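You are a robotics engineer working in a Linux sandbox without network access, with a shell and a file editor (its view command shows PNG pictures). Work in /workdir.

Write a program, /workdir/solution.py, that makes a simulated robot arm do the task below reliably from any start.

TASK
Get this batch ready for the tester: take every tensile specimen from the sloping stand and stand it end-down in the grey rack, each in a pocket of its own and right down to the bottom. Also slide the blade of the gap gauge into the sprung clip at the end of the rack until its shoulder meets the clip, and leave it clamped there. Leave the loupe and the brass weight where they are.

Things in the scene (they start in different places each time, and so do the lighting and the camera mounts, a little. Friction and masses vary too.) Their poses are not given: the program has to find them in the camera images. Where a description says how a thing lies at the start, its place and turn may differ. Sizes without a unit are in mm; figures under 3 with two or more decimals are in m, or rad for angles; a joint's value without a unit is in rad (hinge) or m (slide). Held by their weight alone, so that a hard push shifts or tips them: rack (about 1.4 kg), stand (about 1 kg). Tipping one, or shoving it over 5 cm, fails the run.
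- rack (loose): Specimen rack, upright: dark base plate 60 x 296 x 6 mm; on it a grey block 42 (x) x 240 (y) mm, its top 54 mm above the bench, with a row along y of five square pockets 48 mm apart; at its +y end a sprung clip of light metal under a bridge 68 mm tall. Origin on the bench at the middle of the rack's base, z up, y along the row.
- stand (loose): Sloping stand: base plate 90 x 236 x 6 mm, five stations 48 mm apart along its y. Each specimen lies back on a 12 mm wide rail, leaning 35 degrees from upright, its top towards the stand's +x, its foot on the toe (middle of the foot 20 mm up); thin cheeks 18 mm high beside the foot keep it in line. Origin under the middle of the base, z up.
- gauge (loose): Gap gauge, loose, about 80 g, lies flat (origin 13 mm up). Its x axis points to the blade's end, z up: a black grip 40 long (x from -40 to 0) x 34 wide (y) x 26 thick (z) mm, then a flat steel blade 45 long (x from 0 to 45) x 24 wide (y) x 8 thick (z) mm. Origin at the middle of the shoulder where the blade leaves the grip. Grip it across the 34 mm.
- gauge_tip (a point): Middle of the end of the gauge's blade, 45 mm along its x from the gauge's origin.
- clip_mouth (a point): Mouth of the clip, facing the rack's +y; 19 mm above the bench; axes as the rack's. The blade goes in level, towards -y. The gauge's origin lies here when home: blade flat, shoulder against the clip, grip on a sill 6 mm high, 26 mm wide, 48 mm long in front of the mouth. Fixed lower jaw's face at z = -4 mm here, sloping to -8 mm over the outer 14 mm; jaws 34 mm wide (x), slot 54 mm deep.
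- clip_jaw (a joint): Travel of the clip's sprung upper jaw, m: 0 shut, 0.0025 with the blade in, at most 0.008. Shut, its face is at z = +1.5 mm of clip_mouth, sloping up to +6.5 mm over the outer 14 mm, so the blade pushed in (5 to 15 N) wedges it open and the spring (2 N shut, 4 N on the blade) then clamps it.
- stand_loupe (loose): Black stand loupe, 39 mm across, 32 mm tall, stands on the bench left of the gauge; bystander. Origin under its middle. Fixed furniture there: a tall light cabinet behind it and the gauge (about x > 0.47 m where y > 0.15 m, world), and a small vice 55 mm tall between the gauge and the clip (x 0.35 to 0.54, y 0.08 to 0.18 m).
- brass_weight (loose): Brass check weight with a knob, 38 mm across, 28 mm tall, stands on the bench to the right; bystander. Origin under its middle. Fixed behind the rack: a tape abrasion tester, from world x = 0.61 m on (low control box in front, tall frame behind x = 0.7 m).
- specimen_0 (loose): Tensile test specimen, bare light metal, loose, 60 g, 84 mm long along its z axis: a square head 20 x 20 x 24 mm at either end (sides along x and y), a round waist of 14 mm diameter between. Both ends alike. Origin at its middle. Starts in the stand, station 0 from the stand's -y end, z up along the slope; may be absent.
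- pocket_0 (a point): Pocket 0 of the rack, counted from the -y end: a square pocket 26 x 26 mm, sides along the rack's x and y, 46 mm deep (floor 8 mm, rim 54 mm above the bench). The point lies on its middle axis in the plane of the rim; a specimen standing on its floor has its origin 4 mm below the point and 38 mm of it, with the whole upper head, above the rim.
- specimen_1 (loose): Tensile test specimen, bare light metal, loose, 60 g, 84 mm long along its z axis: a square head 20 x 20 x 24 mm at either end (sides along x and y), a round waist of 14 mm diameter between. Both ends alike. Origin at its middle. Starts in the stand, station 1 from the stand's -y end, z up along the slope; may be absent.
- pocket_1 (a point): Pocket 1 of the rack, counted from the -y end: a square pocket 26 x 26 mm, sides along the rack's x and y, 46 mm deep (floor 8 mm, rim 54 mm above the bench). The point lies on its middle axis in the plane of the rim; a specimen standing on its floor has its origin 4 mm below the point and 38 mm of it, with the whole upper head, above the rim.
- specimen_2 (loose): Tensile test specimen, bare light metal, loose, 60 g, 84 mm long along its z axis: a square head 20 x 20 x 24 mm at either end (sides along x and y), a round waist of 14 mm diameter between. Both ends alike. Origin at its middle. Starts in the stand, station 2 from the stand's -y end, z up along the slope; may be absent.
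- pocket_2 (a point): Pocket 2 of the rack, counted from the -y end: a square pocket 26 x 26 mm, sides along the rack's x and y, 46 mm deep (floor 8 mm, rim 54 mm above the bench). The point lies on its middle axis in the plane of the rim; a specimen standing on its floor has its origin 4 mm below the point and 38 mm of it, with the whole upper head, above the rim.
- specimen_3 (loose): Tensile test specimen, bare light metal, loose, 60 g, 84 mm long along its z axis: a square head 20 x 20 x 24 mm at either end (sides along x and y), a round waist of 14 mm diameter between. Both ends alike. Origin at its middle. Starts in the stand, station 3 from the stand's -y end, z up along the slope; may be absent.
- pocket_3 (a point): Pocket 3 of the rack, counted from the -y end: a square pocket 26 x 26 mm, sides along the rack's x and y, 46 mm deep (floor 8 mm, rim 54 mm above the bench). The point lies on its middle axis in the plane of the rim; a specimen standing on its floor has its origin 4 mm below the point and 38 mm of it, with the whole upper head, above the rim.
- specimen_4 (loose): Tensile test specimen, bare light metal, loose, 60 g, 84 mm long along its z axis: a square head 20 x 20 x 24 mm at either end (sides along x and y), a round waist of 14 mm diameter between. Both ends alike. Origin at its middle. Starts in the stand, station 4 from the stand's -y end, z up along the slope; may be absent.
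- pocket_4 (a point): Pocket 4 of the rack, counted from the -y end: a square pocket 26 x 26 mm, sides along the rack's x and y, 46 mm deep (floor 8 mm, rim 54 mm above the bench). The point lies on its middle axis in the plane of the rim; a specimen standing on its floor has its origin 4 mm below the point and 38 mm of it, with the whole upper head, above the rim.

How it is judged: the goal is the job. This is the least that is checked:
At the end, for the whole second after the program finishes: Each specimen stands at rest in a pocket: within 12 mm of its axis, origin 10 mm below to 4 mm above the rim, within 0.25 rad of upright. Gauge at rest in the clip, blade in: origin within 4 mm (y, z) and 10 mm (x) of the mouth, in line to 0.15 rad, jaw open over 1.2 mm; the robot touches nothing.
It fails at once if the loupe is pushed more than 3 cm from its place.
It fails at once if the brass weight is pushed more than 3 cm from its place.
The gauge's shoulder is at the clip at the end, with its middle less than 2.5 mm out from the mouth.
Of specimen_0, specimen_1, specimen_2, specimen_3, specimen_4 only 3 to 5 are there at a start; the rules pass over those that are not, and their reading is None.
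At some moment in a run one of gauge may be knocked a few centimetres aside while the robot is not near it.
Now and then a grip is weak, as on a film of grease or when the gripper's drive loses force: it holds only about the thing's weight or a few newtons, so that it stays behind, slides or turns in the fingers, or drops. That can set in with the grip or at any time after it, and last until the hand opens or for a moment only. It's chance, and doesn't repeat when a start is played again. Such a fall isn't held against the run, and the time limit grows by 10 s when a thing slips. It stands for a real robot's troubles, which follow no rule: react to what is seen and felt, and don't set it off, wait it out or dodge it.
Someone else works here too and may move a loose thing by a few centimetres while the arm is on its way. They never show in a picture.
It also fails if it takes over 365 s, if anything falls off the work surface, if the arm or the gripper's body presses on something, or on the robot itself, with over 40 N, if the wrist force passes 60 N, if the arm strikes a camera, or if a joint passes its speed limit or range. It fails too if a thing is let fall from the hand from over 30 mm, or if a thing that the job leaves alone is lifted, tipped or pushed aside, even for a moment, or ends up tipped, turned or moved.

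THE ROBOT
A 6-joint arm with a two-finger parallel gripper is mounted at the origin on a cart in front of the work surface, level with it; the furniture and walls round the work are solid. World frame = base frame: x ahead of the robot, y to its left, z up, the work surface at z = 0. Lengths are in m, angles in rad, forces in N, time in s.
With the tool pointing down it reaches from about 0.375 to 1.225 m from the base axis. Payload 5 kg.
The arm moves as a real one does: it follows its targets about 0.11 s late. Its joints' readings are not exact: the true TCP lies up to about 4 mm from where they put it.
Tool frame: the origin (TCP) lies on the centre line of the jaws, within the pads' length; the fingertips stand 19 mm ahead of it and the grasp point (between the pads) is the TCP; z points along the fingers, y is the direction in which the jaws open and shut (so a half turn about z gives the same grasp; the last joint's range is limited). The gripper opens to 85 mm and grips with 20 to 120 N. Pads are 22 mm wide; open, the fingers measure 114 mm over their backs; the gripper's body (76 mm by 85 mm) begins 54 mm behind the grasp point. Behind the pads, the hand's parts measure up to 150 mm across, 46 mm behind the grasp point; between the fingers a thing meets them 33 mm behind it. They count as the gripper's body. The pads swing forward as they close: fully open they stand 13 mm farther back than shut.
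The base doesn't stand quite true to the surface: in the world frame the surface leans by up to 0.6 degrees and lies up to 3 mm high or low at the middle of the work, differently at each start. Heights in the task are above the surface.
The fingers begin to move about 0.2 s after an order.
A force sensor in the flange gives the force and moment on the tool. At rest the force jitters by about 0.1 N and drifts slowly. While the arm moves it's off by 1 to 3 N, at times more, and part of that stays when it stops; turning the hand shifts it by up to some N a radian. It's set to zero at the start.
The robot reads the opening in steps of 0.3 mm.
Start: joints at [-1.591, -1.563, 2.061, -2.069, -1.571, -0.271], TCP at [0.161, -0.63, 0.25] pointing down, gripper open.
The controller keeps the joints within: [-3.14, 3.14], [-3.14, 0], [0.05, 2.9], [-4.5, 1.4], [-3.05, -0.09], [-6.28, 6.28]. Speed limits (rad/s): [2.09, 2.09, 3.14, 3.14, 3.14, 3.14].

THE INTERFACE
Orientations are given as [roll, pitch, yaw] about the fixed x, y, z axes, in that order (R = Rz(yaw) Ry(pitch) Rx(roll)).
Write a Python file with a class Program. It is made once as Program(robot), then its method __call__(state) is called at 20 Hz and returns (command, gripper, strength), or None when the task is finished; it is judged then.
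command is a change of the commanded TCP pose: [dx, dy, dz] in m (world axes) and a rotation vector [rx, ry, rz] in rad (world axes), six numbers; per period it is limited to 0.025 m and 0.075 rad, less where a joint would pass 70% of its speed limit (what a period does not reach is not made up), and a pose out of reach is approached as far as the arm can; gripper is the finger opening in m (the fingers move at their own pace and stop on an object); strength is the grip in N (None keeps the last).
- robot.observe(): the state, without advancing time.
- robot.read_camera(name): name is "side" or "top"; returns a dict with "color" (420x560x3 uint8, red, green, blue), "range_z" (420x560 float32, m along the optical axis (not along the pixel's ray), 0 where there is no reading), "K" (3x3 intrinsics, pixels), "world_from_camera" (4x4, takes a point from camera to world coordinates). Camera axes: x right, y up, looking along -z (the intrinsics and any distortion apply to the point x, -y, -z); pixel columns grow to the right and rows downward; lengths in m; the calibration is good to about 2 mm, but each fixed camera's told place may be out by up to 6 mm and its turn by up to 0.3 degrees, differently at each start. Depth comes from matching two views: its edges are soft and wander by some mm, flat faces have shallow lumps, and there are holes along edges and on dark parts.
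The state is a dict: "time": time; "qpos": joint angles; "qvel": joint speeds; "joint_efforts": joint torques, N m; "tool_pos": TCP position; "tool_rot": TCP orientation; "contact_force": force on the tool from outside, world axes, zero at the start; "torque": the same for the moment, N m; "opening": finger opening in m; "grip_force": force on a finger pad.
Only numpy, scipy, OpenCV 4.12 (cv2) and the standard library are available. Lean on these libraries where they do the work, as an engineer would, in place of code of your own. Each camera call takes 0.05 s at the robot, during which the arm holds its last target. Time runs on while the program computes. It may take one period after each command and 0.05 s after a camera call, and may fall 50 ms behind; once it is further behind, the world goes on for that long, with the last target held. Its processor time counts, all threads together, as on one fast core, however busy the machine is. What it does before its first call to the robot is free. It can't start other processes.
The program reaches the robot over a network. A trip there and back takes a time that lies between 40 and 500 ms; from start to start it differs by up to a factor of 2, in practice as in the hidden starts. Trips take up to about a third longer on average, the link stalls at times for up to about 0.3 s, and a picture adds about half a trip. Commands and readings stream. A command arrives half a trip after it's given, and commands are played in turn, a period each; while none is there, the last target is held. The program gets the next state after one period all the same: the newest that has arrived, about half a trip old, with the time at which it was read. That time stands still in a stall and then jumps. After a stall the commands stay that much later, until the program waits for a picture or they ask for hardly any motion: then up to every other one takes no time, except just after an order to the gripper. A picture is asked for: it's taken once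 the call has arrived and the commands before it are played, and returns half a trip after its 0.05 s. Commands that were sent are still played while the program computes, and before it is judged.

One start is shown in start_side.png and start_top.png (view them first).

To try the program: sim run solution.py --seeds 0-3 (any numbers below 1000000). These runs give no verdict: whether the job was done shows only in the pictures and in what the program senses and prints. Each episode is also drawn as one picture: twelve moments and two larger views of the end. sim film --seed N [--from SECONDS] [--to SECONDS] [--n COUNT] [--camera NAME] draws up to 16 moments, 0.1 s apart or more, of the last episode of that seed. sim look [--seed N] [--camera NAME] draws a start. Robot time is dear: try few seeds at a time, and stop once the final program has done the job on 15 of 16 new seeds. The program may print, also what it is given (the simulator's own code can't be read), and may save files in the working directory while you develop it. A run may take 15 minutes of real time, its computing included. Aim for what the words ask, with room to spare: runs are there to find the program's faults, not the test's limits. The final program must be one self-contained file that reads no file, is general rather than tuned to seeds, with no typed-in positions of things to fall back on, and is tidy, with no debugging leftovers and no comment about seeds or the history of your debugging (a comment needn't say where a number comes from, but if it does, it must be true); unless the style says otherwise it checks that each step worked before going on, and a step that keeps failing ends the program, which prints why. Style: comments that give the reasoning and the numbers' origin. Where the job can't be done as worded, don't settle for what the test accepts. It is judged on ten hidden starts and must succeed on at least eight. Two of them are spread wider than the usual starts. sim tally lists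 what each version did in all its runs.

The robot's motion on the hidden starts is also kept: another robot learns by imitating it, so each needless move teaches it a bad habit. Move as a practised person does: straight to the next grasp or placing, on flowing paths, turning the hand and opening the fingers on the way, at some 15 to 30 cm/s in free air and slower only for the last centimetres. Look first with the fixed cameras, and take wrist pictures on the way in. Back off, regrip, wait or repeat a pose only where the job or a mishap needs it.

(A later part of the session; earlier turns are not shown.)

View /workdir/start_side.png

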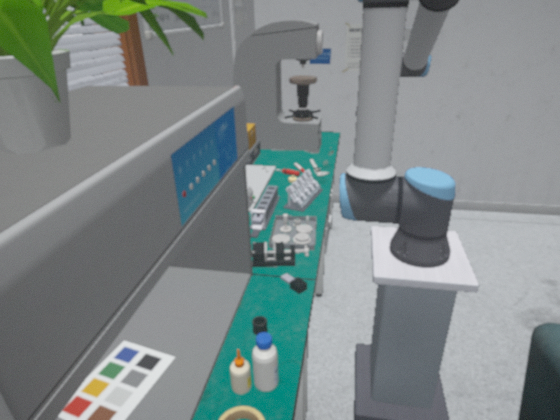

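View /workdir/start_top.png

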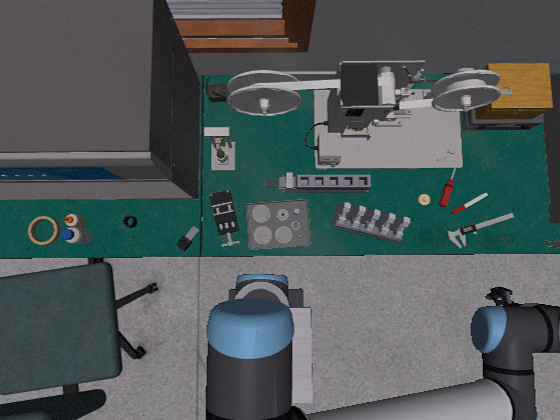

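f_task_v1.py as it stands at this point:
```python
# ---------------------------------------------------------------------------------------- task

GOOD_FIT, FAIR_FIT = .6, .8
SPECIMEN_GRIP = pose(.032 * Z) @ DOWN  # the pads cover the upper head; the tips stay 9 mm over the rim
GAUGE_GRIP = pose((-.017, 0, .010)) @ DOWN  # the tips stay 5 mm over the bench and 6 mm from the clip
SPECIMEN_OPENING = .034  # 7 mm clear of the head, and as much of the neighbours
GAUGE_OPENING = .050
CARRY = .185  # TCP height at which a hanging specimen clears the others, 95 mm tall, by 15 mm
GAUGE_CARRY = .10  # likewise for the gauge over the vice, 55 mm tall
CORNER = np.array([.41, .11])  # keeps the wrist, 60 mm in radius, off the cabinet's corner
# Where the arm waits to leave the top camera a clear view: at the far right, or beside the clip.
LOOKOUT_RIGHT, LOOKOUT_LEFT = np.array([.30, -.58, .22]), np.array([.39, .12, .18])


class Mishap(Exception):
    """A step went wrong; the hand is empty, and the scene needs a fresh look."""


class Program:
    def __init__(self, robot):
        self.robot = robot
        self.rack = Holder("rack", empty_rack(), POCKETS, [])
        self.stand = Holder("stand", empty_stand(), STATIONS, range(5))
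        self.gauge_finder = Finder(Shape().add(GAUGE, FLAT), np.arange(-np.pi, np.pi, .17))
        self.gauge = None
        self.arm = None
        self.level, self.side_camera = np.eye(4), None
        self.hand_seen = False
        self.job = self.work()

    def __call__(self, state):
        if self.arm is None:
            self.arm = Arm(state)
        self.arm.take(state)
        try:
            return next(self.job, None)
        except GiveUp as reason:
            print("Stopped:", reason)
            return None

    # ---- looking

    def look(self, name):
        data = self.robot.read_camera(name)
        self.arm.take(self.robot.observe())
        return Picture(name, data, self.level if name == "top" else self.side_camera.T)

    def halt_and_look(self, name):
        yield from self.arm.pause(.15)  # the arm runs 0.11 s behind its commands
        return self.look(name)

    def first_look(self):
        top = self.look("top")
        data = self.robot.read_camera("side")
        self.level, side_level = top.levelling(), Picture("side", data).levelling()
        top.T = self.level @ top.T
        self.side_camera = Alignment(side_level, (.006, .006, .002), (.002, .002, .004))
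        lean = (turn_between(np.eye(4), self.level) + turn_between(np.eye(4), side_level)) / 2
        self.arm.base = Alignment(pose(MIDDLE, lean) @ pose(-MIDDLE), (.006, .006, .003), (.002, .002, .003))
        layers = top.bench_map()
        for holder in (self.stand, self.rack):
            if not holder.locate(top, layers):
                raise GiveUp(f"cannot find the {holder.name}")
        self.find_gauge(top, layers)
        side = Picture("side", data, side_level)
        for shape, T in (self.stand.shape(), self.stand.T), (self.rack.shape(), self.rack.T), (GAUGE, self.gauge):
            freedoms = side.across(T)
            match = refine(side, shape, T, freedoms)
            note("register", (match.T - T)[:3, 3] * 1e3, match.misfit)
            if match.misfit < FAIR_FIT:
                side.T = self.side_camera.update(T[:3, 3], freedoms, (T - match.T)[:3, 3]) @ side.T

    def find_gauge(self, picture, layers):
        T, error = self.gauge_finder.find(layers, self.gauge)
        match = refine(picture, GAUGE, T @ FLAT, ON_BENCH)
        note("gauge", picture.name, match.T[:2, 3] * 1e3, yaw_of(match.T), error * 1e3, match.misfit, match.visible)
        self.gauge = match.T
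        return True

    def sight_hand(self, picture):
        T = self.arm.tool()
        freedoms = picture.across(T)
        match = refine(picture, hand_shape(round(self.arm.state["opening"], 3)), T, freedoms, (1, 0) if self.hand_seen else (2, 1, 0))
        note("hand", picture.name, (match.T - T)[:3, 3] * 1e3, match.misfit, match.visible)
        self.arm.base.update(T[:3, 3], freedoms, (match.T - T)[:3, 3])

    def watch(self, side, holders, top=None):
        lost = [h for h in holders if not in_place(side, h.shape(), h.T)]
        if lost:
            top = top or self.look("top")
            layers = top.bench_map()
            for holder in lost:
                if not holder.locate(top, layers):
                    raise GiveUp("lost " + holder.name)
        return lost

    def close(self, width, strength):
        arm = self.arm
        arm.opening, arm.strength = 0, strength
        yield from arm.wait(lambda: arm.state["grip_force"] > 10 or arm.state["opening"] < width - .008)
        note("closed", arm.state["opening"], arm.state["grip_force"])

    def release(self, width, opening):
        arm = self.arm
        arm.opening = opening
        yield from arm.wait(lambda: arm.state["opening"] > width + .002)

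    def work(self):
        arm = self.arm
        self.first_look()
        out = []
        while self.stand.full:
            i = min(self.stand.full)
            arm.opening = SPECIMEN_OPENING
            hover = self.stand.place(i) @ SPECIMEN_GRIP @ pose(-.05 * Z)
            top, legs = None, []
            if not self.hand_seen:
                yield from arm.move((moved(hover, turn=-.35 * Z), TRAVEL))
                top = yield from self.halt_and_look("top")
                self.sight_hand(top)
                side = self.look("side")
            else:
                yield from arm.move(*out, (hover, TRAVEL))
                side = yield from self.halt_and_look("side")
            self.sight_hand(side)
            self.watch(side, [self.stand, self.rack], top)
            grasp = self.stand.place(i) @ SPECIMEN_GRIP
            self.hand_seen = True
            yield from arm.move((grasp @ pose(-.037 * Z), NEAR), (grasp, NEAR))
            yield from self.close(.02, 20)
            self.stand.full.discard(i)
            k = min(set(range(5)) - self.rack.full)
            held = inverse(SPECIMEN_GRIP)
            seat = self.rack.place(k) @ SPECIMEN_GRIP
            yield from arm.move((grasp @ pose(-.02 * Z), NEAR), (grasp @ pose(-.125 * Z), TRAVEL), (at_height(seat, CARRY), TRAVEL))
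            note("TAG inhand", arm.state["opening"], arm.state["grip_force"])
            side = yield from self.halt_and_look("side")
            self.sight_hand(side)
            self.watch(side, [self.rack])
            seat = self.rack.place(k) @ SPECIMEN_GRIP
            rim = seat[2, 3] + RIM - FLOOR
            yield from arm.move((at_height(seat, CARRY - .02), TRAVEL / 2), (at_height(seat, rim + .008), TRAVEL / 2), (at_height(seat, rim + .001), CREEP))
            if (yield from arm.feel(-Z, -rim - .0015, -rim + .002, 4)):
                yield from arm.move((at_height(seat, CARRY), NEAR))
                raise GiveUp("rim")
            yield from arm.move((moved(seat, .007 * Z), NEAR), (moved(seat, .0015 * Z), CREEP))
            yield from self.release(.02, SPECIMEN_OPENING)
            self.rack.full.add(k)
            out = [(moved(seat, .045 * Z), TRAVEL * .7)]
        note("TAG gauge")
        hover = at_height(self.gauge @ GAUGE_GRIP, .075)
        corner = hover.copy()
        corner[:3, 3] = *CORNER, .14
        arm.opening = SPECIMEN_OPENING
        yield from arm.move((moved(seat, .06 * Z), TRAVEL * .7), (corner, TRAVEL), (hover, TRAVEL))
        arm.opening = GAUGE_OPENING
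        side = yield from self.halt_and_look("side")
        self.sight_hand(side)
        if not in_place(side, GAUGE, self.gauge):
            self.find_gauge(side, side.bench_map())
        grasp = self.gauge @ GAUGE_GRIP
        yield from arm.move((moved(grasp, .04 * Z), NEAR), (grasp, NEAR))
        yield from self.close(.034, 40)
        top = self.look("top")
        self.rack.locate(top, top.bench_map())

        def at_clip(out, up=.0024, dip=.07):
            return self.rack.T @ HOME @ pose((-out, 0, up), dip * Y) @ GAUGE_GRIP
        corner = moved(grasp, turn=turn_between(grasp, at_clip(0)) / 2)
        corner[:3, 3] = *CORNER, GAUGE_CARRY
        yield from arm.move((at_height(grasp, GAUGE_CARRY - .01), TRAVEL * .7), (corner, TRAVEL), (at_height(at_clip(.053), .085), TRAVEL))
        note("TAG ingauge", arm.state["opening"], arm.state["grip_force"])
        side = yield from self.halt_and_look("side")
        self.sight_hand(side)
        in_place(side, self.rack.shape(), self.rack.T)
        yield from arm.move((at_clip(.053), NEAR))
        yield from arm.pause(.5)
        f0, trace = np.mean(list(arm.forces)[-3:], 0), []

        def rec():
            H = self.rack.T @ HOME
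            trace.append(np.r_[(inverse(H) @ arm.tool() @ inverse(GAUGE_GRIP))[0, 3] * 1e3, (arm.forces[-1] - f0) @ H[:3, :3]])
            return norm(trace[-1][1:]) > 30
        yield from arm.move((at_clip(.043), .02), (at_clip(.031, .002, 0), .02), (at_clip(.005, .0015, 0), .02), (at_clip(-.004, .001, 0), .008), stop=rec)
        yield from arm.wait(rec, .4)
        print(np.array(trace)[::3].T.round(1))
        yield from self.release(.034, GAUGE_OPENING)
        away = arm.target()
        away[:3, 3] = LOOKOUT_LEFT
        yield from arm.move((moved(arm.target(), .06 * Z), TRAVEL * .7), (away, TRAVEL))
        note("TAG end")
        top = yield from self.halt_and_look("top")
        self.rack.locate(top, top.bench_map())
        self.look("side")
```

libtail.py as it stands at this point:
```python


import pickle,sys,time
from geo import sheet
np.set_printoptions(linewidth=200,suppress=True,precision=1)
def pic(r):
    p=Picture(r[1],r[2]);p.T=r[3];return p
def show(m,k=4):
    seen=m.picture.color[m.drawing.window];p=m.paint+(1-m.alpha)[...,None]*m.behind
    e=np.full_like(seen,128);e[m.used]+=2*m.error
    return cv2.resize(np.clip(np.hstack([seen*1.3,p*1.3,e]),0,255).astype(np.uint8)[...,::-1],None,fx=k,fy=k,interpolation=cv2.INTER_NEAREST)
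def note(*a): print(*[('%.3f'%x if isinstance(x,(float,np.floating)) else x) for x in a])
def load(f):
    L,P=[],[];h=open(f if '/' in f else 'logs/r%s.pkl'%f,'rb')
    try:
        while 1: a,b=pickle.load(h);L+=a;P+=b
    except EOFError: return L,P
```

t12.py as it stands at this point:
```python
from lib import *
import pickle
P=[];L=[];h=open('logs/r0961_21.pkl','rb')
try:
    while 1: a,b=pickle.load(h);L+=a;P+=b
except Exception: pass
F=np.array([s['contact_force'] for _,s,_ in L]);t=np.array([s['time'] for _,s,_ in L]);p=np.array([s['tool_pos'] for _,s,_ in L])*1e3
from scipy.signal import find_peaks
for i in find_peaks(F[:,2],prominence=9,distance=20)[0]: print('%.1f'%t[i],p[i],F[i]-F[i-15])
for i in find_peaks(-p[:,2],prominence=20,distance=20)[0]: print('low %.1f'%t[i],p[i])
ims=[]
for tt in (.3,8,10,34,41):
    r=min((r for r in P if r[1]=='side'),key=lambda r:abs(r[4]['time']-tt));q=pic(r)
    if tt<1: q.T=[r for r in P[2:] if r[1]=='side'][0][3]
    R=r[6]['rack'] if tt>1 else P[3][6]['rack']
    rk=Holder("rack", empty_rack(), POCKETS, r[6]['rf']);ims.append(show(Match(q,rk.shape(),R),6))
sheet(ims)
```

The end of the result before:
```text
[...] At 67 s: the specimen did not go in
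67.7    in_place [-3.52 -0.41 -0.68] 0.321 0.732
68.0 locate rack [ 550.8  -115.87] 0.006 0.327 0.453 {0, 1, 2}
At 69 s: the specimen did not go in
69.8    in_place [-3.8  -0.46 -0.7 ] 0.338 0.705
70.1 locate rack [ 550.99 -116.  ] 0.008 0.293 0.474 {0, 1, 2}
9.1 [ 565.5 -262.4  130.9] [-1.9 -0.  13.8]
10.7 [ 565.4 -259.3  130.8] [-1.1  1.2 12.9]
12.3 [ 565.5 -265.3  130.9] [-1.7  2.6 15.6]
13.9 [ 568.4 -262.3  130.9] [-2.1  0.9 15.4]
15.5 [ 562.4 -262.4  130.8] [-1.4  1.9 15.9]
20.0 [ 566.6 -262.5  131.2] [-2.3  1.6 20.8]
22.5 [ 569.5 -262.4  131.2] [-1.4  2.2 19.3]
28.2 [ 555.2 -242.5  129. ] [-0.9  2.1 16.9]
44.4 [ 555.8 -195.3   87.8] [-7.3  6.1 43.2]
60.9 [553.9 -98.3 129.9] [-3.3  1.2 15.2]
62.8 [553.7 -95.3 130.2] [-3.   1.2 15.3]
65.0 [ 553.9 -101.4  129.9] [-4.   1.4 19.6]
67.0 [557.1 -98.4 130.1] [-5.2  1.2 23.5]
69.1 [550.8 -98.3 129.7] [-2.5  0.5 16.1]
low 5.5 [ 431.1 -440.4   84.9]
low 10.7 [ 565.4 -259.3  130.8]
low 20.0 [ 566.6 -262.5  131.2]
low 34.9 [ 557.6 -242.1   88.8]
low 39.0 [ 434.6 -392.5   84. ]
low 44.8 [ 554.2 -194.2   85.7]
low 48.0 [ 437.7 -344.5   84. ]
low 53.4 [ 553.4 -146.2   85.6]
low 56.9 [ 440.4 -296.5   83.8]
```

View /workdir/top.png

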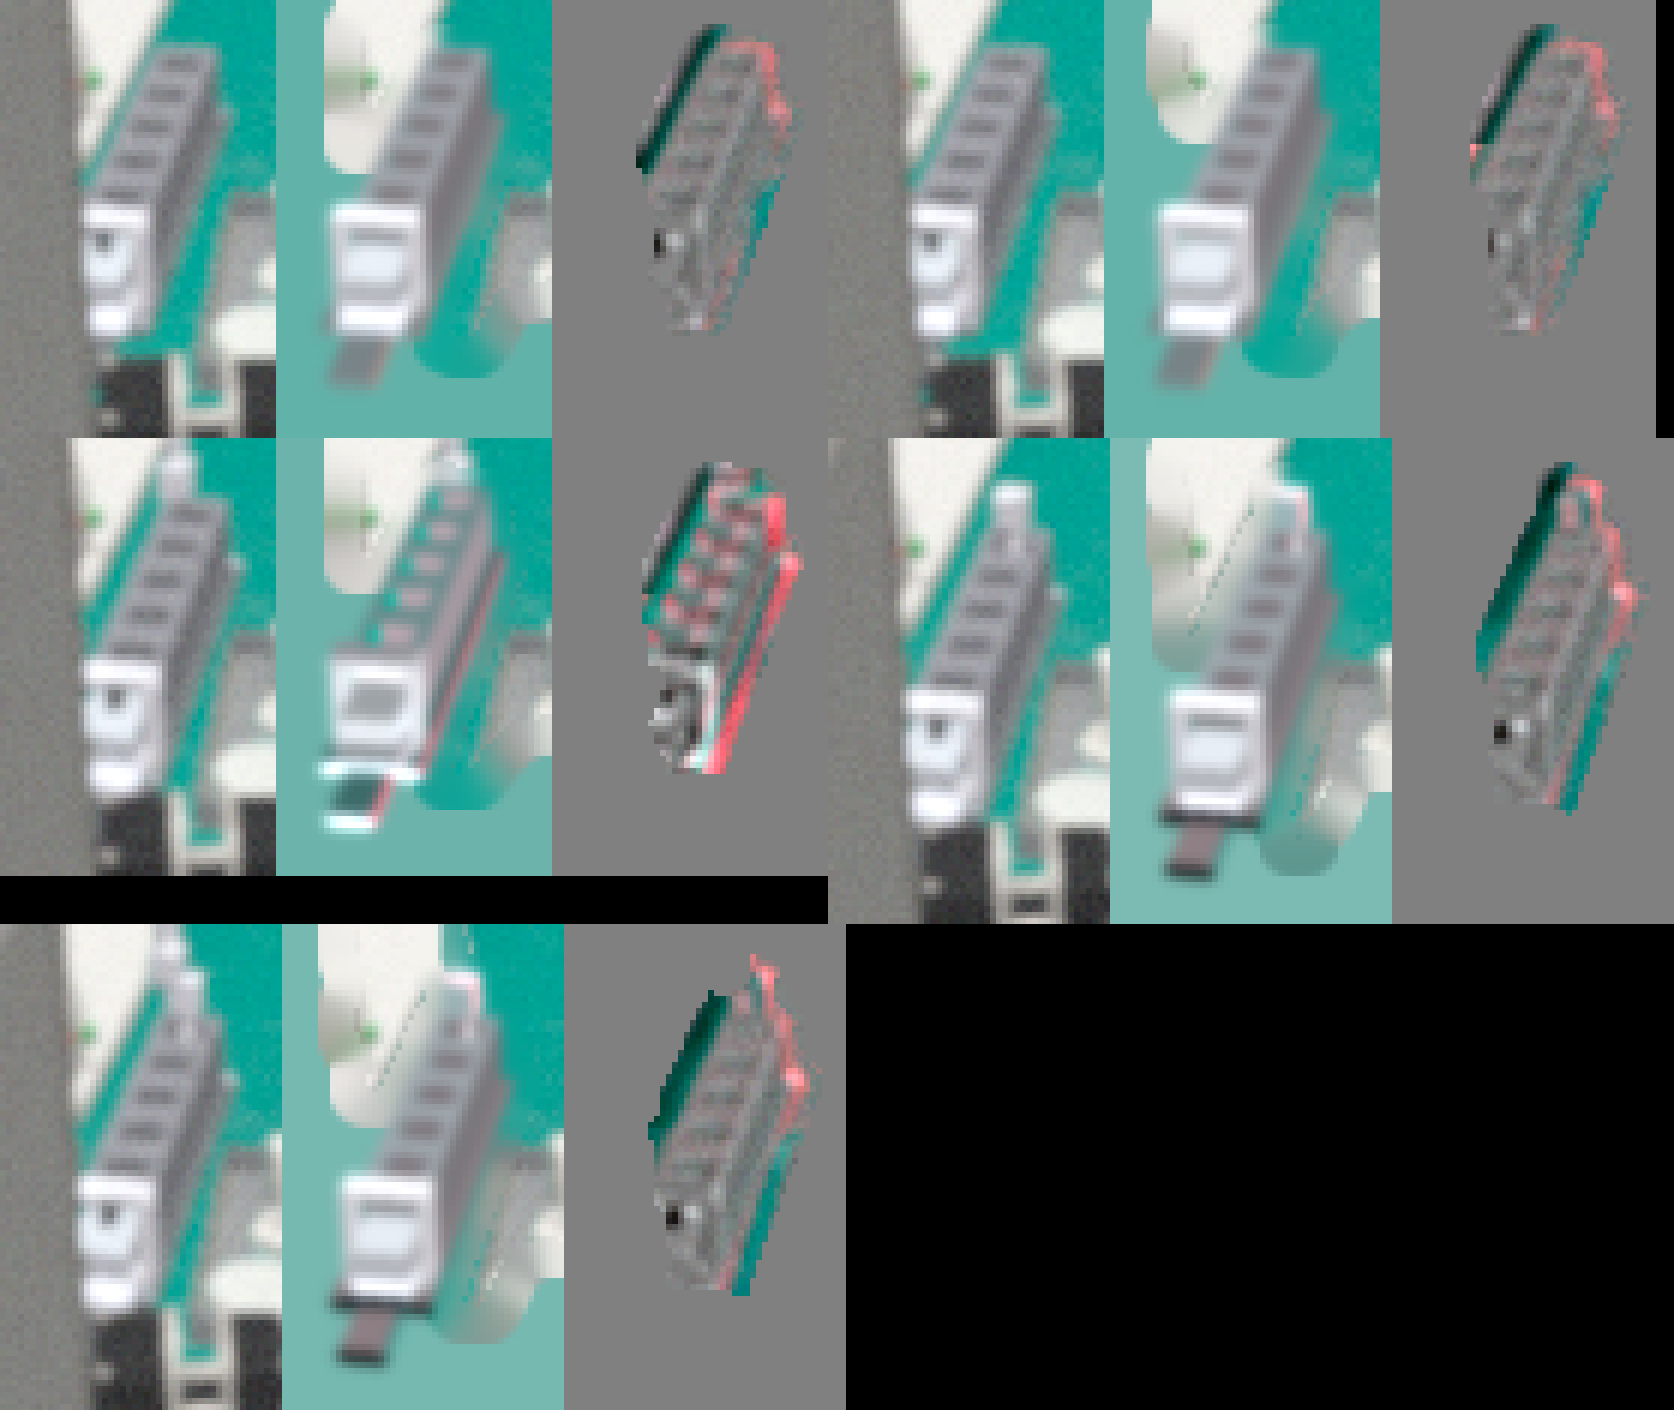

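```bash
cd /workdir; export OMP_NUM_THREADS=1; grep "TAG inhand" logs/r0961_21.txt; cat > t13.py <<'E'
from lib import *
import lib,pickle,glob
lib.note=lambda *a:None
def ld(f):
    P=[];L=[];h=open(f,'rb')
    try:
        while 1: a,b=pickle.load(h);L+=a;P+=b
    except Exception: return L,P
ims=[]
for f in ['0961_21','0961_20','2580_18','3597_18','9228_15','8079_9','7717_5','5061_9','9745_9']:
    L,P=ld('logs/r%s.pkl'%f);last=None;txt=open('logs/r%s.txt'%f).read()
    for r in P:
        if r[0]=='inhand' and r[1]=='side' and last=='fetch':
            p=pic(r);tool=r[5];held=inverse(pose(SPECIMEN_GRIP)@DOWN)
            seen,ev=hang(p,tool,held);d=tool[:3,:3]@(apply(seen,FOOT)-apply(held,FOOT));t=r[4]['time']
            miss=any('At %d s: the specimen did not'%k in txt for k in range(int(t),int(t)+4))
            print(f,'%.0f'%t,d*1e3,'%.1f'%ev,'MISS' if miss else '')
            if len(ims)<24:
              T=tool@held;u,v=p.project(T[:3,3])[0].astype(int)
              c=p.color[v-22:v+16,u-10:u+10][...,::-1]
              im=cv2.resize(np.clip((c-40)*1.6,0,255).astype(np.uint8),None,fx=11,fy=11,interpolation=cv2.INTER_CUBIC)
              for q in p.project(apply(T,[(x,y,z) for x in(-.01,.01) for y in (.01,) for z in(-.042,-.018,.018)]))[0]:
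                cv2.circle(im,(int((q[0]-u+10.5)*11),int((q[1]-v+22.5)*11)),2,(255,0,255),-1)
              cv2.putText(im,'%s %.0f %.0f'%(f[:4],t,d[0]*1e3),(5,20),0,.6,(0,255,255),2);ims.append(im)
        last=r[0]
sheet(ims)
L,P=ld('logs/r0961_21.pkl')
for g,s,c in L:
    if 56.8<s['time']<58.8: print('%.2f %.1f %.1f'%(s['time'],s['opening']*1e3,s['grip_force']),s['tool_pos']*1e3,s['contact_force'])
E
python3 t13.py
```

View /workdir/top.png

```text
7.3 TAG inhand 25.556
16.9 TAG inhand 25.314
24.3 TAG inhand 25.292
40.9 TAG inhand 25.676
49.9 TAG inhand 25.577
58.8 TAG inhand 13.079
70.7 TAG inhand 13.079
0961_21 8 [5.2 0.  0.2] 1.1 MISS
0961_21 41 [  7.7   0.1 -11.6] 5.9 
0961_21 50 [-0.  0. -6.] 1.1 
0961_21 59 [10.3  0.1 -7.3] 6.7 MISS
0961_20 8 [5.2 0.  0.2] 1.2 MISS
0961_20 20 [ 5.2  0.  -3.8] 6.5 
0961_20 30 [ 2.6  0.  -2. ] 1.1 
0961_20 39 [  7.7   0.1 -17.6] 2.8 
2580_18 8 [ 2.6 -0.1  0. ] 0.4 
2580_18 21 [ 7.7 -0.2 -1.6] 7.8 
2580_18 29 [ 5.2 -0.1  2.2] 1.4 
2580_18 37 [ 5.2 -0.1  6.2] 1.5 
2580_18 51 [ 2.6 -0.1  2. ] 0.3 
3597_18 8 [ 0.  0. -6.] 0.5 
3597_18 16 [0. 0. 0.] 0.0 
3597_18 28 [-5.2  0.  -3.8] 2.0 
3597_18 36 [-5.2  0.   0.2] 2.3 
9228_15 8 [ 2.6 -0.2 -4. ] 0.4 
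9228_15 16 [ 2.6 -0.2  0. ] 0.6 
9228_15 24 [ 2.6 -0.2 -8. ] 0.2 
8079_9 7 [ 5.2 -0.3 -3.8] 2.5 
8079_9 15 [-0. -0.  2.] 0.1 
8079_9 23 [ 2.6 -0.1  2. ] 0.4 
8079_9 32 [ 2.6 -0.1 -2. ] 0.6 
8079_9 40 [ 0.  0. -2.] 0.1 
7717_5 7 [ 0.  0. -2.] 0.0 
7717_5 15 [  2.6  -0.1 -28. ] 1.1 
7717_5 23 [0. 0. 0.] 0.0 
7717_5 31 [ 2.6 -0.1  0. ] 1.4 
7717_5 39 [ 5.2 -0.3  0.2] 2.5 
5061_9 8 [ 5.1 -0.4 -1.8] 2.7 
5061_9 18 [ 5.1 -0.4  0.2] 1.9 
5061_9 26 [ 2.6 -0.2  0. ] 1.3 
5061_9 35 [ 5.1 -0.4  4.2] 1.9 
9745_9 8 [ 2.6 -0.1  6. ] 1.2 
9745_9 16 [  5.2  -0.1 -29.8] 0.5 
9745_9 24 [ 5.2 -0.1 -3.8] 1.1 
56.83 34.0 0.0 [ 440.4 -296.5   83.8] [ 2.1 -1.2 -0.1]
56.88 30.5 0.0 [ 440.4 -296.5   83.8] [ 2.5 -1.  -0.3]
56.92 24.5 0.0 [ 440.4 -296.6   83.8] [ 2.1 -1.5 -0.3]
56.98 19.6 25.6 [ 440.4 -296.6   83.8] [ 1.7 -1.1  0.4]
57.03 19.6 25.6 [ 440.4 -296.6   83.8] [ 2.1 -1.2 -0. ]
57.08 19.6 25.6 [ 440.4 -296.6   83.8] [ 2.2 -1.2  0.3]
57.12 19.6 25.6 [ 440.4 -296.6   83.8] [ 2.4 -1.2  0.3]
57.18 19.6 24.3 [ 440.5 -296.6   83.8] [ 2.7 -1.5 -0. ]
57.23 19.9 18.0 [ 440.5 -296.6   83.8] [ 2.  -0.8 -0.9]
57.27 19.9 14.9 [ 440.5 -296.5   83.9] [ 2.1 -0.8 -0.6]
57.33 19.9 13.5 [ 441.  -296.5   84.5] [ 1.9 -0.9 -1. ]
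57.38 19.9 13.4 [ 441.6 -296.5   85.4] [ 2.1 -0.9 -1.7]
57.42 19.9 13.4 [ 442.8 -296.6   87.3] [ 1.6 -1.2 -0.8]
57.47 19.9 13.4 [ 444.3 -296.7   89.4] [ 1.5 -0.7 -0.3]
57.53 19.9 13.4 [ 447.3 -296.8   93.7] [ 1.  -0.  -1.8]
57.58 19.9 13.4 [ 450.3 -297.    97.9] [ 1.3  0.4 -1.7]
57.62 19.9 13.4 [ 453.2 -297.2  102.1] [-0.6  0.7 -1.7]
57.68 19.9 13.4 [ 458.1 -297.5  109.1] [-0.3 -1.8 -1.6]
57.73 19.9 13.4 [ 462.3 -297.7  115.1] [ 0.3 -1.4 -1.4]
57.78 19.9 13.4 [ 469.4 -298.2  125.2] [-0.1 -0.4 -0.4]
57.83 19.9 13.4 [ 476.3 -298.6  135. ] [ 1.2 -0.3 -1.2]
57.88 19.9 13.4 [ 482.4 -299.   143.6] [-0.2 -1.7 -1.3]
57.92 19.9 13.4 [ 489.6 -299.2  153.8] [ 1.5 -2.9  0.9]
57.98 19.9 13.1 [ 496.7 -298.5  163.5] [ 3.1 -2.7 -0.5]
58.02 19.6 23.4 [ 503.1 -296.   171.7] [ 2.3 -2.   0.2]
58.08 19.6 23.5 [ 509.5 -289.9  178.9] [ 2.7 -3.2 -0.3]
58.12 19.6 23.5 [ 513.1 -283.3  182.1] [ 3.5 -2.3 -1.5]
58.18 19.6 23.5 [ 517.2 -271.5  184.7] [ 4.4 -3.6  2.2]
58.23 19.6 23.5 [ 519.7 -261.8  185.6] [ 2.1 -1.9  1.8]
58.28 19.6 23.5 [ 522.8 -247.4  186.1] [ 3.  -3.8  0.4]
58.33 19.6 23.5 [ 524.9 -236.9  186.3] [ 3.7 -3.9  0.2]
58.38 19.6 23.5 [ 527.5 -224.2  186.4] [ 3.7 -3.8 -0.9]
58.42 19.6 23.5 [ 530.  -211.5  186.5] [ 5.3 -1.7 -0.4]
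58.48 19.6 23.5 [ 533.  -196.7  186.6] [ 4.8 -0.7 -1.2]
58.52 19.6 23.5 [ 535.1 -186.   186.6] [ 3.9 -0.7  0.6]
58.58 19.6 23.5 [ 537.7 -173.3  186.6] [ 3.5 -1.2 -0.3]
58.62 19.6 23.5 [ 540.3 -160.6  186.7] [ 6.1 -1.2 -0.1]
58.68 19.6 23.5 [ 543.3 -145.8  186.7] [ 5.6 -0.3 -2.3]
58.73 19.6 23.5 [ 545.3 -135.5  186.8] [ 4.2 -2.6 -1.3]
58.78 19.6 23.5 [ 547.8 -122.2  186.8] [ 3.6 -0.5 -1.6]
```

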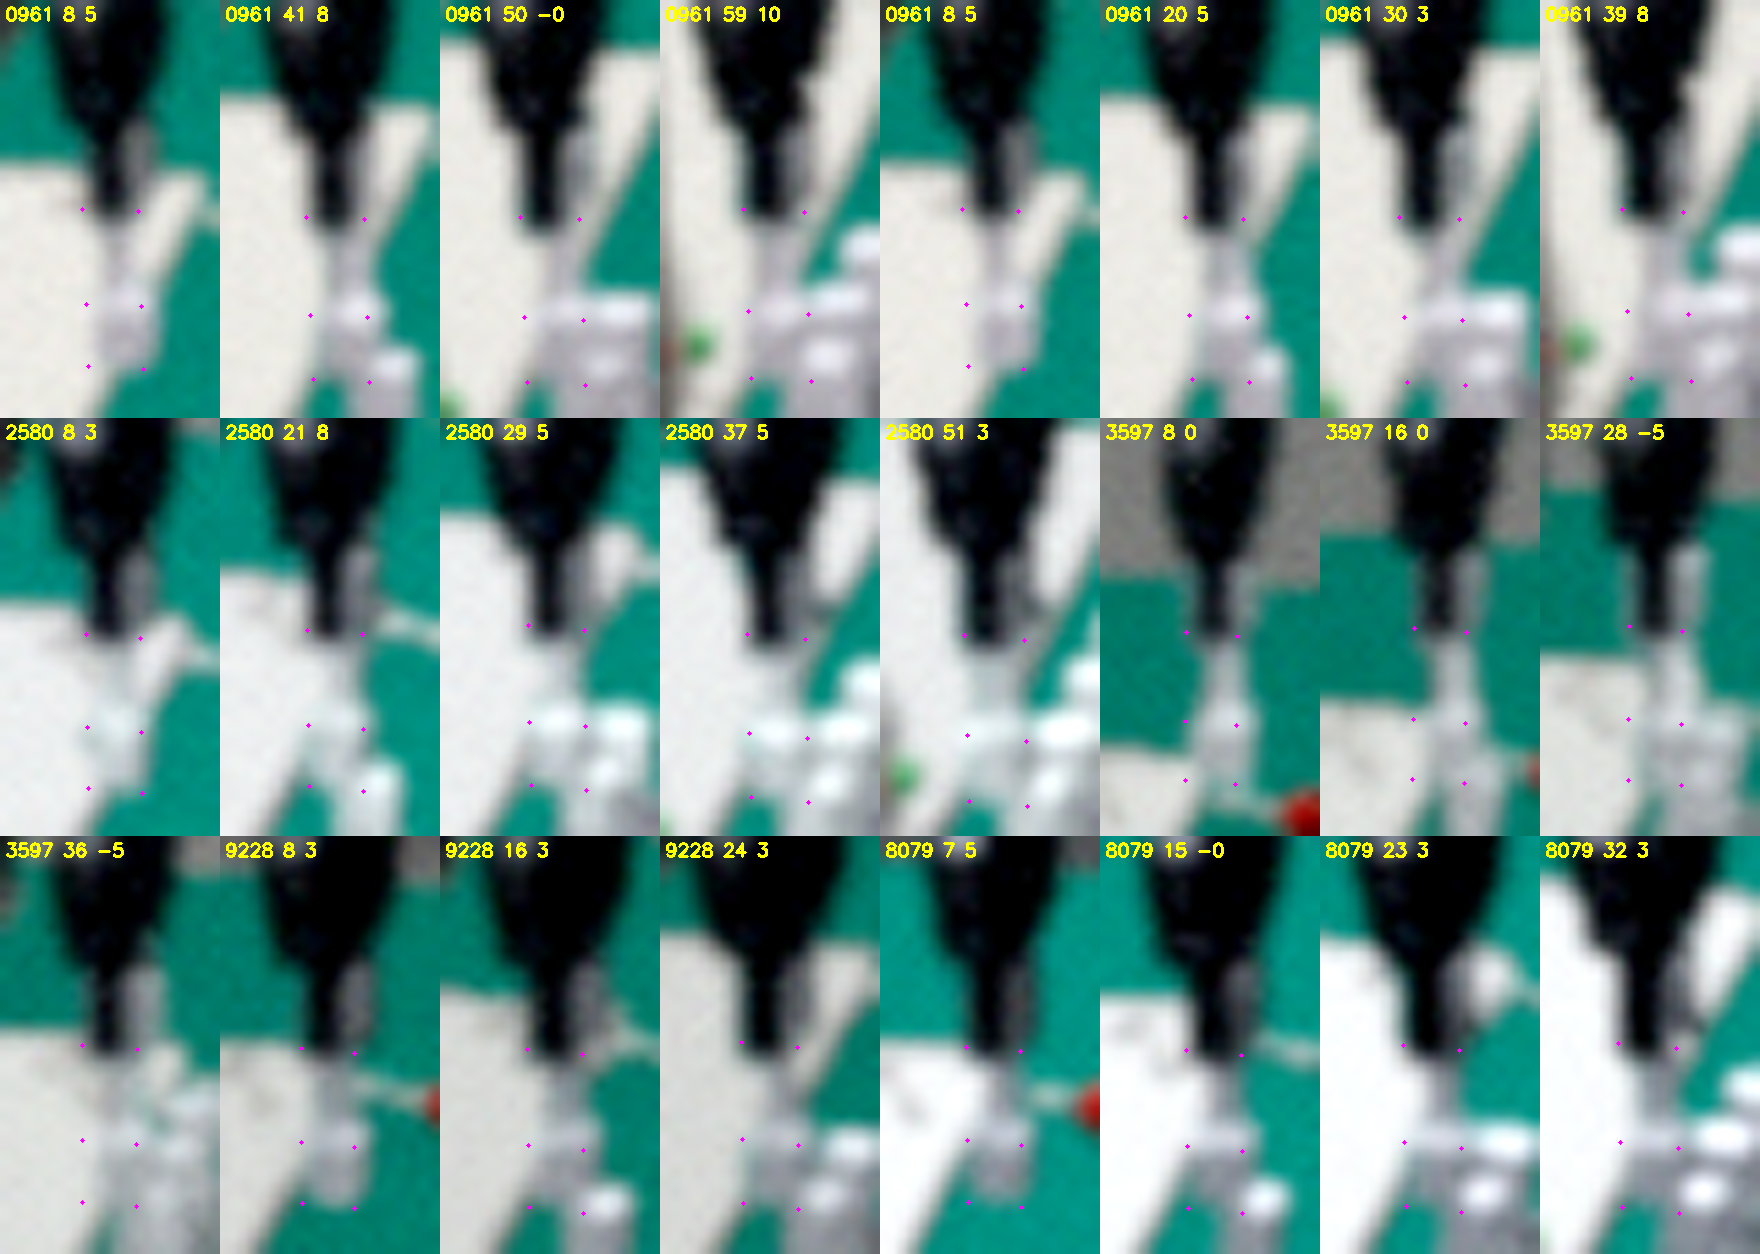

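```bash
cd /workdir; export OMP_NUM_THREADS=1; cat > t14.py <<'E'
from lib import *
import pickle
def ld(f):
    P=[];L=[];h=open(f,'rb')
    try:
        while 1: a,b=pickle.load(h);L+=a;P+=b
    except Exception: return L,P
L,P=ld('logs/r0961_21.pkl')
for a,b,k in ((38.8,39.8,2),(43.2,45,1),(52.6,53.6,2)):
  for g,s,c in L[::k]:
    if a<s['time']<b: print('%.2f %.1f %.1f'%(s['time'],s['opening']*1e3,s['grip_force']),s['tool_pos']*1e3,c[:3,3]*1e3,s['contact_force'],s['torque']*10)
  print()
ims=[]
for r in P:
    if r[1]=='top' and r[4]['time']>36 and r[0]=='fetch':
        p=pic(r);u,v=p.project(apply(r[6]['rack'],[0,-.07,.07]))[0].astype(int)
        im=cv2.resize(np.clip(p.color[v-15:v+15,u-30:u+30,::-1]*1.2,0,255).astype(np.uint8),None,fx=14,fy=14,interpolation=cv2.INTER_CUBIC)
        for i in range(3):
            for q in p.project(apply(r[6]['rack']@POCKETS[i],[(x,y,.042) for x in(-.01,.01) for y in (-.01,.01)]))[0]:
                cv2.circle(im,(int((q[0]-u+30.5)*14),int((q[1]-v+15.5)*14)),3,(255,0,255),-1)
        ims.append(im)
sheet(ims)
E
python3 t14.py
```

View /workdir/top.png

```text
38.81 34.0 0.0 [ 434.7 -392.4   84.2] [ 434.6 -392.5   84. ] [ 2.2 -0.8  0.1] [ -0.4 -11.1  -0.6]
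38.91 34.0 0.0 [ 434.7 -392.5   84. ] [ 434.6 -392.5   84. ] [ 2.1 -1.1 -0.2] [ -0.5 -11.1  -0.6]
39.02 24.5 0.1 [ 434.6 -392.5   84. ] [ 434.6 -392.5   84. ] [ 1.9 -1.9  0.3] [ -1.8 -10.9   0.3]
39.12 19.6 25.8 [ 434.6 -392.5   84. ] [ 435.2 -392.5   84.7] [ 2.2 -0.9  0.7] [ -0.1 -10.   -0.9]
39.20 19.6 25.8 [ 434.6 -392.5   84. ] [ 437.7 -392.7   88.4] [ 2.2 -1.2  0.8] [ -0.1 -10.   -0.8]
39.31 19.6 25.7 [ 434.7 -392.5   84. ] [ 442.4 -392.9   95.2] [ 2.  -0.9  0.1] [ -0.2 -10.5  -0.8]
39.42 19.6 25.7 [ 435.1 -392.4   84.6] [ 449.3 -393.3  105. ] [ 1.3 -0.8 -1.1] [ -0.7 -12.1  -0.5]
39.52 19.6 25.7 [ 437.1 -392.5   87.5] [ 460.3 -394.   120.8] [ 1.9 -1.4 -1.1] [ -0.5 -12.3  -0.5]
39.62 19.6 25.7 [ 441.1 -392.7   93.4] [ 474.5 -394.8  141.2] [ 1.3 -1.3 -0.3] [ -0.6 -12.2  -0.5]
39.70 19.6 25.7 [ 446.2 -393.   100.6] [ 489.3 -395.3  162.3] [ 1.4 -2.7 -0.3] [ -0.5 -11.4  -0.6]

43.24 19.6 28.0 [ 554.1 -194.   128.3] [ 554.1 -194.   126.6] [ 4.1 -0.9 -0.2] [ 0.6  1.5 -0.9]
43.29 19.6 28.0 [ 554.1 -194.   127.9] [ 554.1 -194.   125.9] [ 4.4 -0.9  0.2] [ 0.6  1.4 -0.9]
43.33 19.6 28.0 [ 554.1 -194.   127.8] [ 554.1 -194.   124.2] [ 4.1 -0.8 -0.5] [ 0.5  1.5 -0.9]
43.39 19.6 28.0 [ 554.1 -194.   127.6] [ 554.1 -194.1  121.4] [ 4.2 -0.9 -0.4] [ 0.6  1.5 -0.9]
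43.44 19.6 28.0 [ 554.1 -194.   127.4] [ 554.1 -194.1  117.6] [ 4.3 -0.8  0.1] [ 0.6  1.4 -0.8]
43.49 19.6 28.0 [ 554.1 -194.   127. ] [ 554.1 -194.1  113.3] [ 4.2 -0.9 -0. ] [ 0.5  1.4 -0.9]
43.53 19.6 28.0 [ 554.1 -194.   126.7] [ 554.1 -194.1  108.8] [ 4.2 -0.9 -0.4] [ 0.6  1.4 -0.8]
43.59 19.6 28.0 [ 554.1 -194.   126. ] [ 554.1 -194.1  104.3] [ 3.8 -1.3  0.6] [ 0.6  1.3 -0.9]
43.64 19.6 28.0 [ 554.2 -194.1  124.7] [ 554.1 -194.2   99.9] [ 3.8 -1.5  0.2] [ 0.7  1.4 -0.8]
43.68 19.6 28.0 [ 554.2 -194.1  122.9] [ 554.2 -194.2   96. ] [ 4.2 -1.6 -0.2] [ 0.6  1.4 -0.9]
43.74 19.6 28.0 [ 554.2 -194.1  119.3] [ 554.2 -194.2   92.7] [ 4.4 -0.9 -0.6] [ 0.7  1.5 -0.9]
43.79 19.6 28.0 [ 554.2 -194.1  115.5] [ 554.2 -194.2   90.1] [ 4.5 -1.2  0.3] [ 0.7  1.4 -0.9]
43.83 19.6 28.0 [ 554.2 -194.1  111.9] [ 554.2 -194.2   88.3] [ 4.8 -1.2 -0. ] [ 0.5  1.4 -0.9]
43.88 19.6 28.0 [ 554.2 -194.1  107.6] [ 554.2 -194.2   87.1] [ 3.3 -0.8 -0. ] [ 0.6  1.3 -0.8]
43.94 19.6 28.0 [ 554.1 -194.1  102.5] [ 554.2 -194.2   86.3] [ 4.5 -0.8 -0.6] [ 0.5  1.5 -0.8]
43.98 19.6 28.0 [ 554.1 -194.1   99.1] [ 554.2 -194.2   85.9] [ 4.5 -0.7 -0.2] [ 0.6  1.5 -0.9]
44.03 19.6 28.0 [ 554.1 -194.1   95.5] [ 554.2 -194.2   85.7] [ 4.4 -1.  -0.7] [ 0.5  1.5 -0.9]
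44.09 19.6 28.0 [ 554.  -194.1   92. ] [ 554.2 -194.2   85.7] [ 4.6 -1.5 -0.2] [ 0.5  1.4 -0.8]
44.14 19.6 28.0 [ 554.  -194.1   89.7] [ 554.2 -194.2   85.7] [ 4.1 -1.2 -0.3] [ 0.6  1.4 -0.9]
44.18 19.6 29.4 [ 554.  -194.1   88.3] [ 554.2 -194.2   85.7] [ 2.9 -0.2  7. ] [ 1.1  3.6 -0.9]
44.24 19.6 32.7 [ 554.9 -194.8   88. ] [ 554.2 -194.2   85.7] [ 0.   2.  32.4] [11.1 13.9 -0.9]
44.29 19.6 33.0 [ 555.4 -195.1   87.9] [ 554.2 -194.2   85.7] [-2.3  2.9 35.1] [13.3 22.1 -1.4]
44.33 19.6 34.2 [ 555.6 -195.3   87.8] [ 554.2 -194.2   85.7] [-3.4  4.  42.2] [17.8 23.5 -1.1]
44.39 19.6 34.2 [ 555.8 -195.3   87.8] [ 554.2 -194.2   85.7] [-3.5  4.6 43.4] [19.6 25.2 -0.9]
44.44 19.6 34.2 [ 555.8 -195.3   87.8] [ 554.2 -194.2   85.7] [-3.8  4.8 43.2] [19.8 25.4 -0.9]
44.49 19.6 34.2 [ 555.8 -195.3   87.8] [ 554.2 -194.2   85.7] [-3.7  4.4 43. ] [19.8 25.3 -0.8]
44.53 20.9 0.0 [ 555.8 -195.3   87.7] [ 554.2 -194.2   85.7] [ 5.  -2.4  1.6] [-0.5 -0.4 -0.8]
44.59 29.1 0.0 [ 554.6 -194.5   86.3] [ 554.2 -194.2   86.1] [ 3.  -1.  -0.1] [ 0.9  2.  -0.9]
44.63 33.5 0.0 [ 554.3 -194.3   85.9] [ 554.2 -194.2   88.2] [ 4.  -1.6 -0.3] [ 0.7  1.5 -0.9]
44.68 34.0 0.0 [ 554.2 -194.2   85.8] [ 554.2 -194.2   93.1] [ 4.2 -1.3  0.1] [ 0.6  1.5 -0.9]
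44.73 34.0 0.0 [ 554.2 -194.2   85.7] [ 554.  -194.4  101. ] [ 4.3 -1.6 -0.1] [ 0.6  1.4 -0.8]
44.78 34.0 0.0 [ 554.2 -194.2   85.7] [ 553.3 -195.5  110.5] [ 4.  -1.3  0.2] [ 0.6  1.5 -0.9]
44.83 34.0 0.0 [ 554.1 -194.2   85.7] [ 551.5 -198.6  119.3] [ 4.1 -1.6  0.2] [ 0.6  1.5 -0.9]
44.89 34.0 0.0 [ 554.1 -194.2   86.2] [ 548.3 -204.3  125.4] [ 4.  -1.9 -0.5] [ 0.6  1.3 -0.8]
44.94 34.0 0.0 [ 554.  -194.1   87.9] [ 543.5 -212.6  128.4] [ 4.  -1.5 -0.9] [ 0.5  1.4 -0.9]
44.98 34.0 0.0 [ 553.9 -194.1   90.8] [ 537.6 -222.8  129.3] [ 3.9 -1.2 -1.8] [ 0.5  1.5 -0.9]

52.63 19.6 25.6 [ 553.5 -146.1  119.9] [ 553.4 -146.2   92.6] [ 5.1 -1.6  0. ] [ 0.6  1.5 -0.9]
52.75 19.6 25.6 [ 553.5 -146.1  110.5] [ 553.4 -146.2   88.2] [ 4.1 -1.7 -0.6] [ 0.5  1.5 -0.9]
52.85 19.6 25.6 [ 553.4 -146.1  101.8] [ 553.4 -146.2   86.2] [ 4.1 -2.2 -0.3] [ 0.5  1.3 -0.8]
52.94 19.6 25.6 [ 553.3 -146.1   94.9] [ 553.4 -146.2   85.6] [ 4.8 -1.9 -0.8] [ 0.6  1.5 -0.9]
53.05 19.6 25.6 [ 553.3 -146.1   89.3] [ 553.4 -146.2   85.6] [ 4.7 -1.7 -0.2] [ 0.6  1.5 -0.9]
53.15 19.6 25.6 [ 553.3 -146.2   86.8] [ 553.4 -146.2   85.6] [ 4.1 -1.7 -0.4] [ 0.5  1.3 -0.9]
53.23 19.6 25.6 [ 553.3 -146.2   85.9] [ 553.4 -146.2   85.6] [ 4.  -1.3 -0.5] [ 0.6  1.5 -0.9]
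53.34 19.6 25.6 [ 553.4 -146.2   85.6] [ 553.4 -146.2   85.6] [ 4.6 -1.6 -0.3] [ 0.7  1.4 -0.9]
53.44 22.0 0.0 [ 553.4 -146.2   85.6] [ 553.4 -146.2   85.6] [ 4.3 -1.7  0.6] [ 0.7  1.4 -0.9]
53.54 33.7 0.0 [ 553.4 -146.2   85.6] [ 553.4 -146.2   88.2] [ 4.3 -1.5  0.6] [ 0.7  1.4 -0.9]
```

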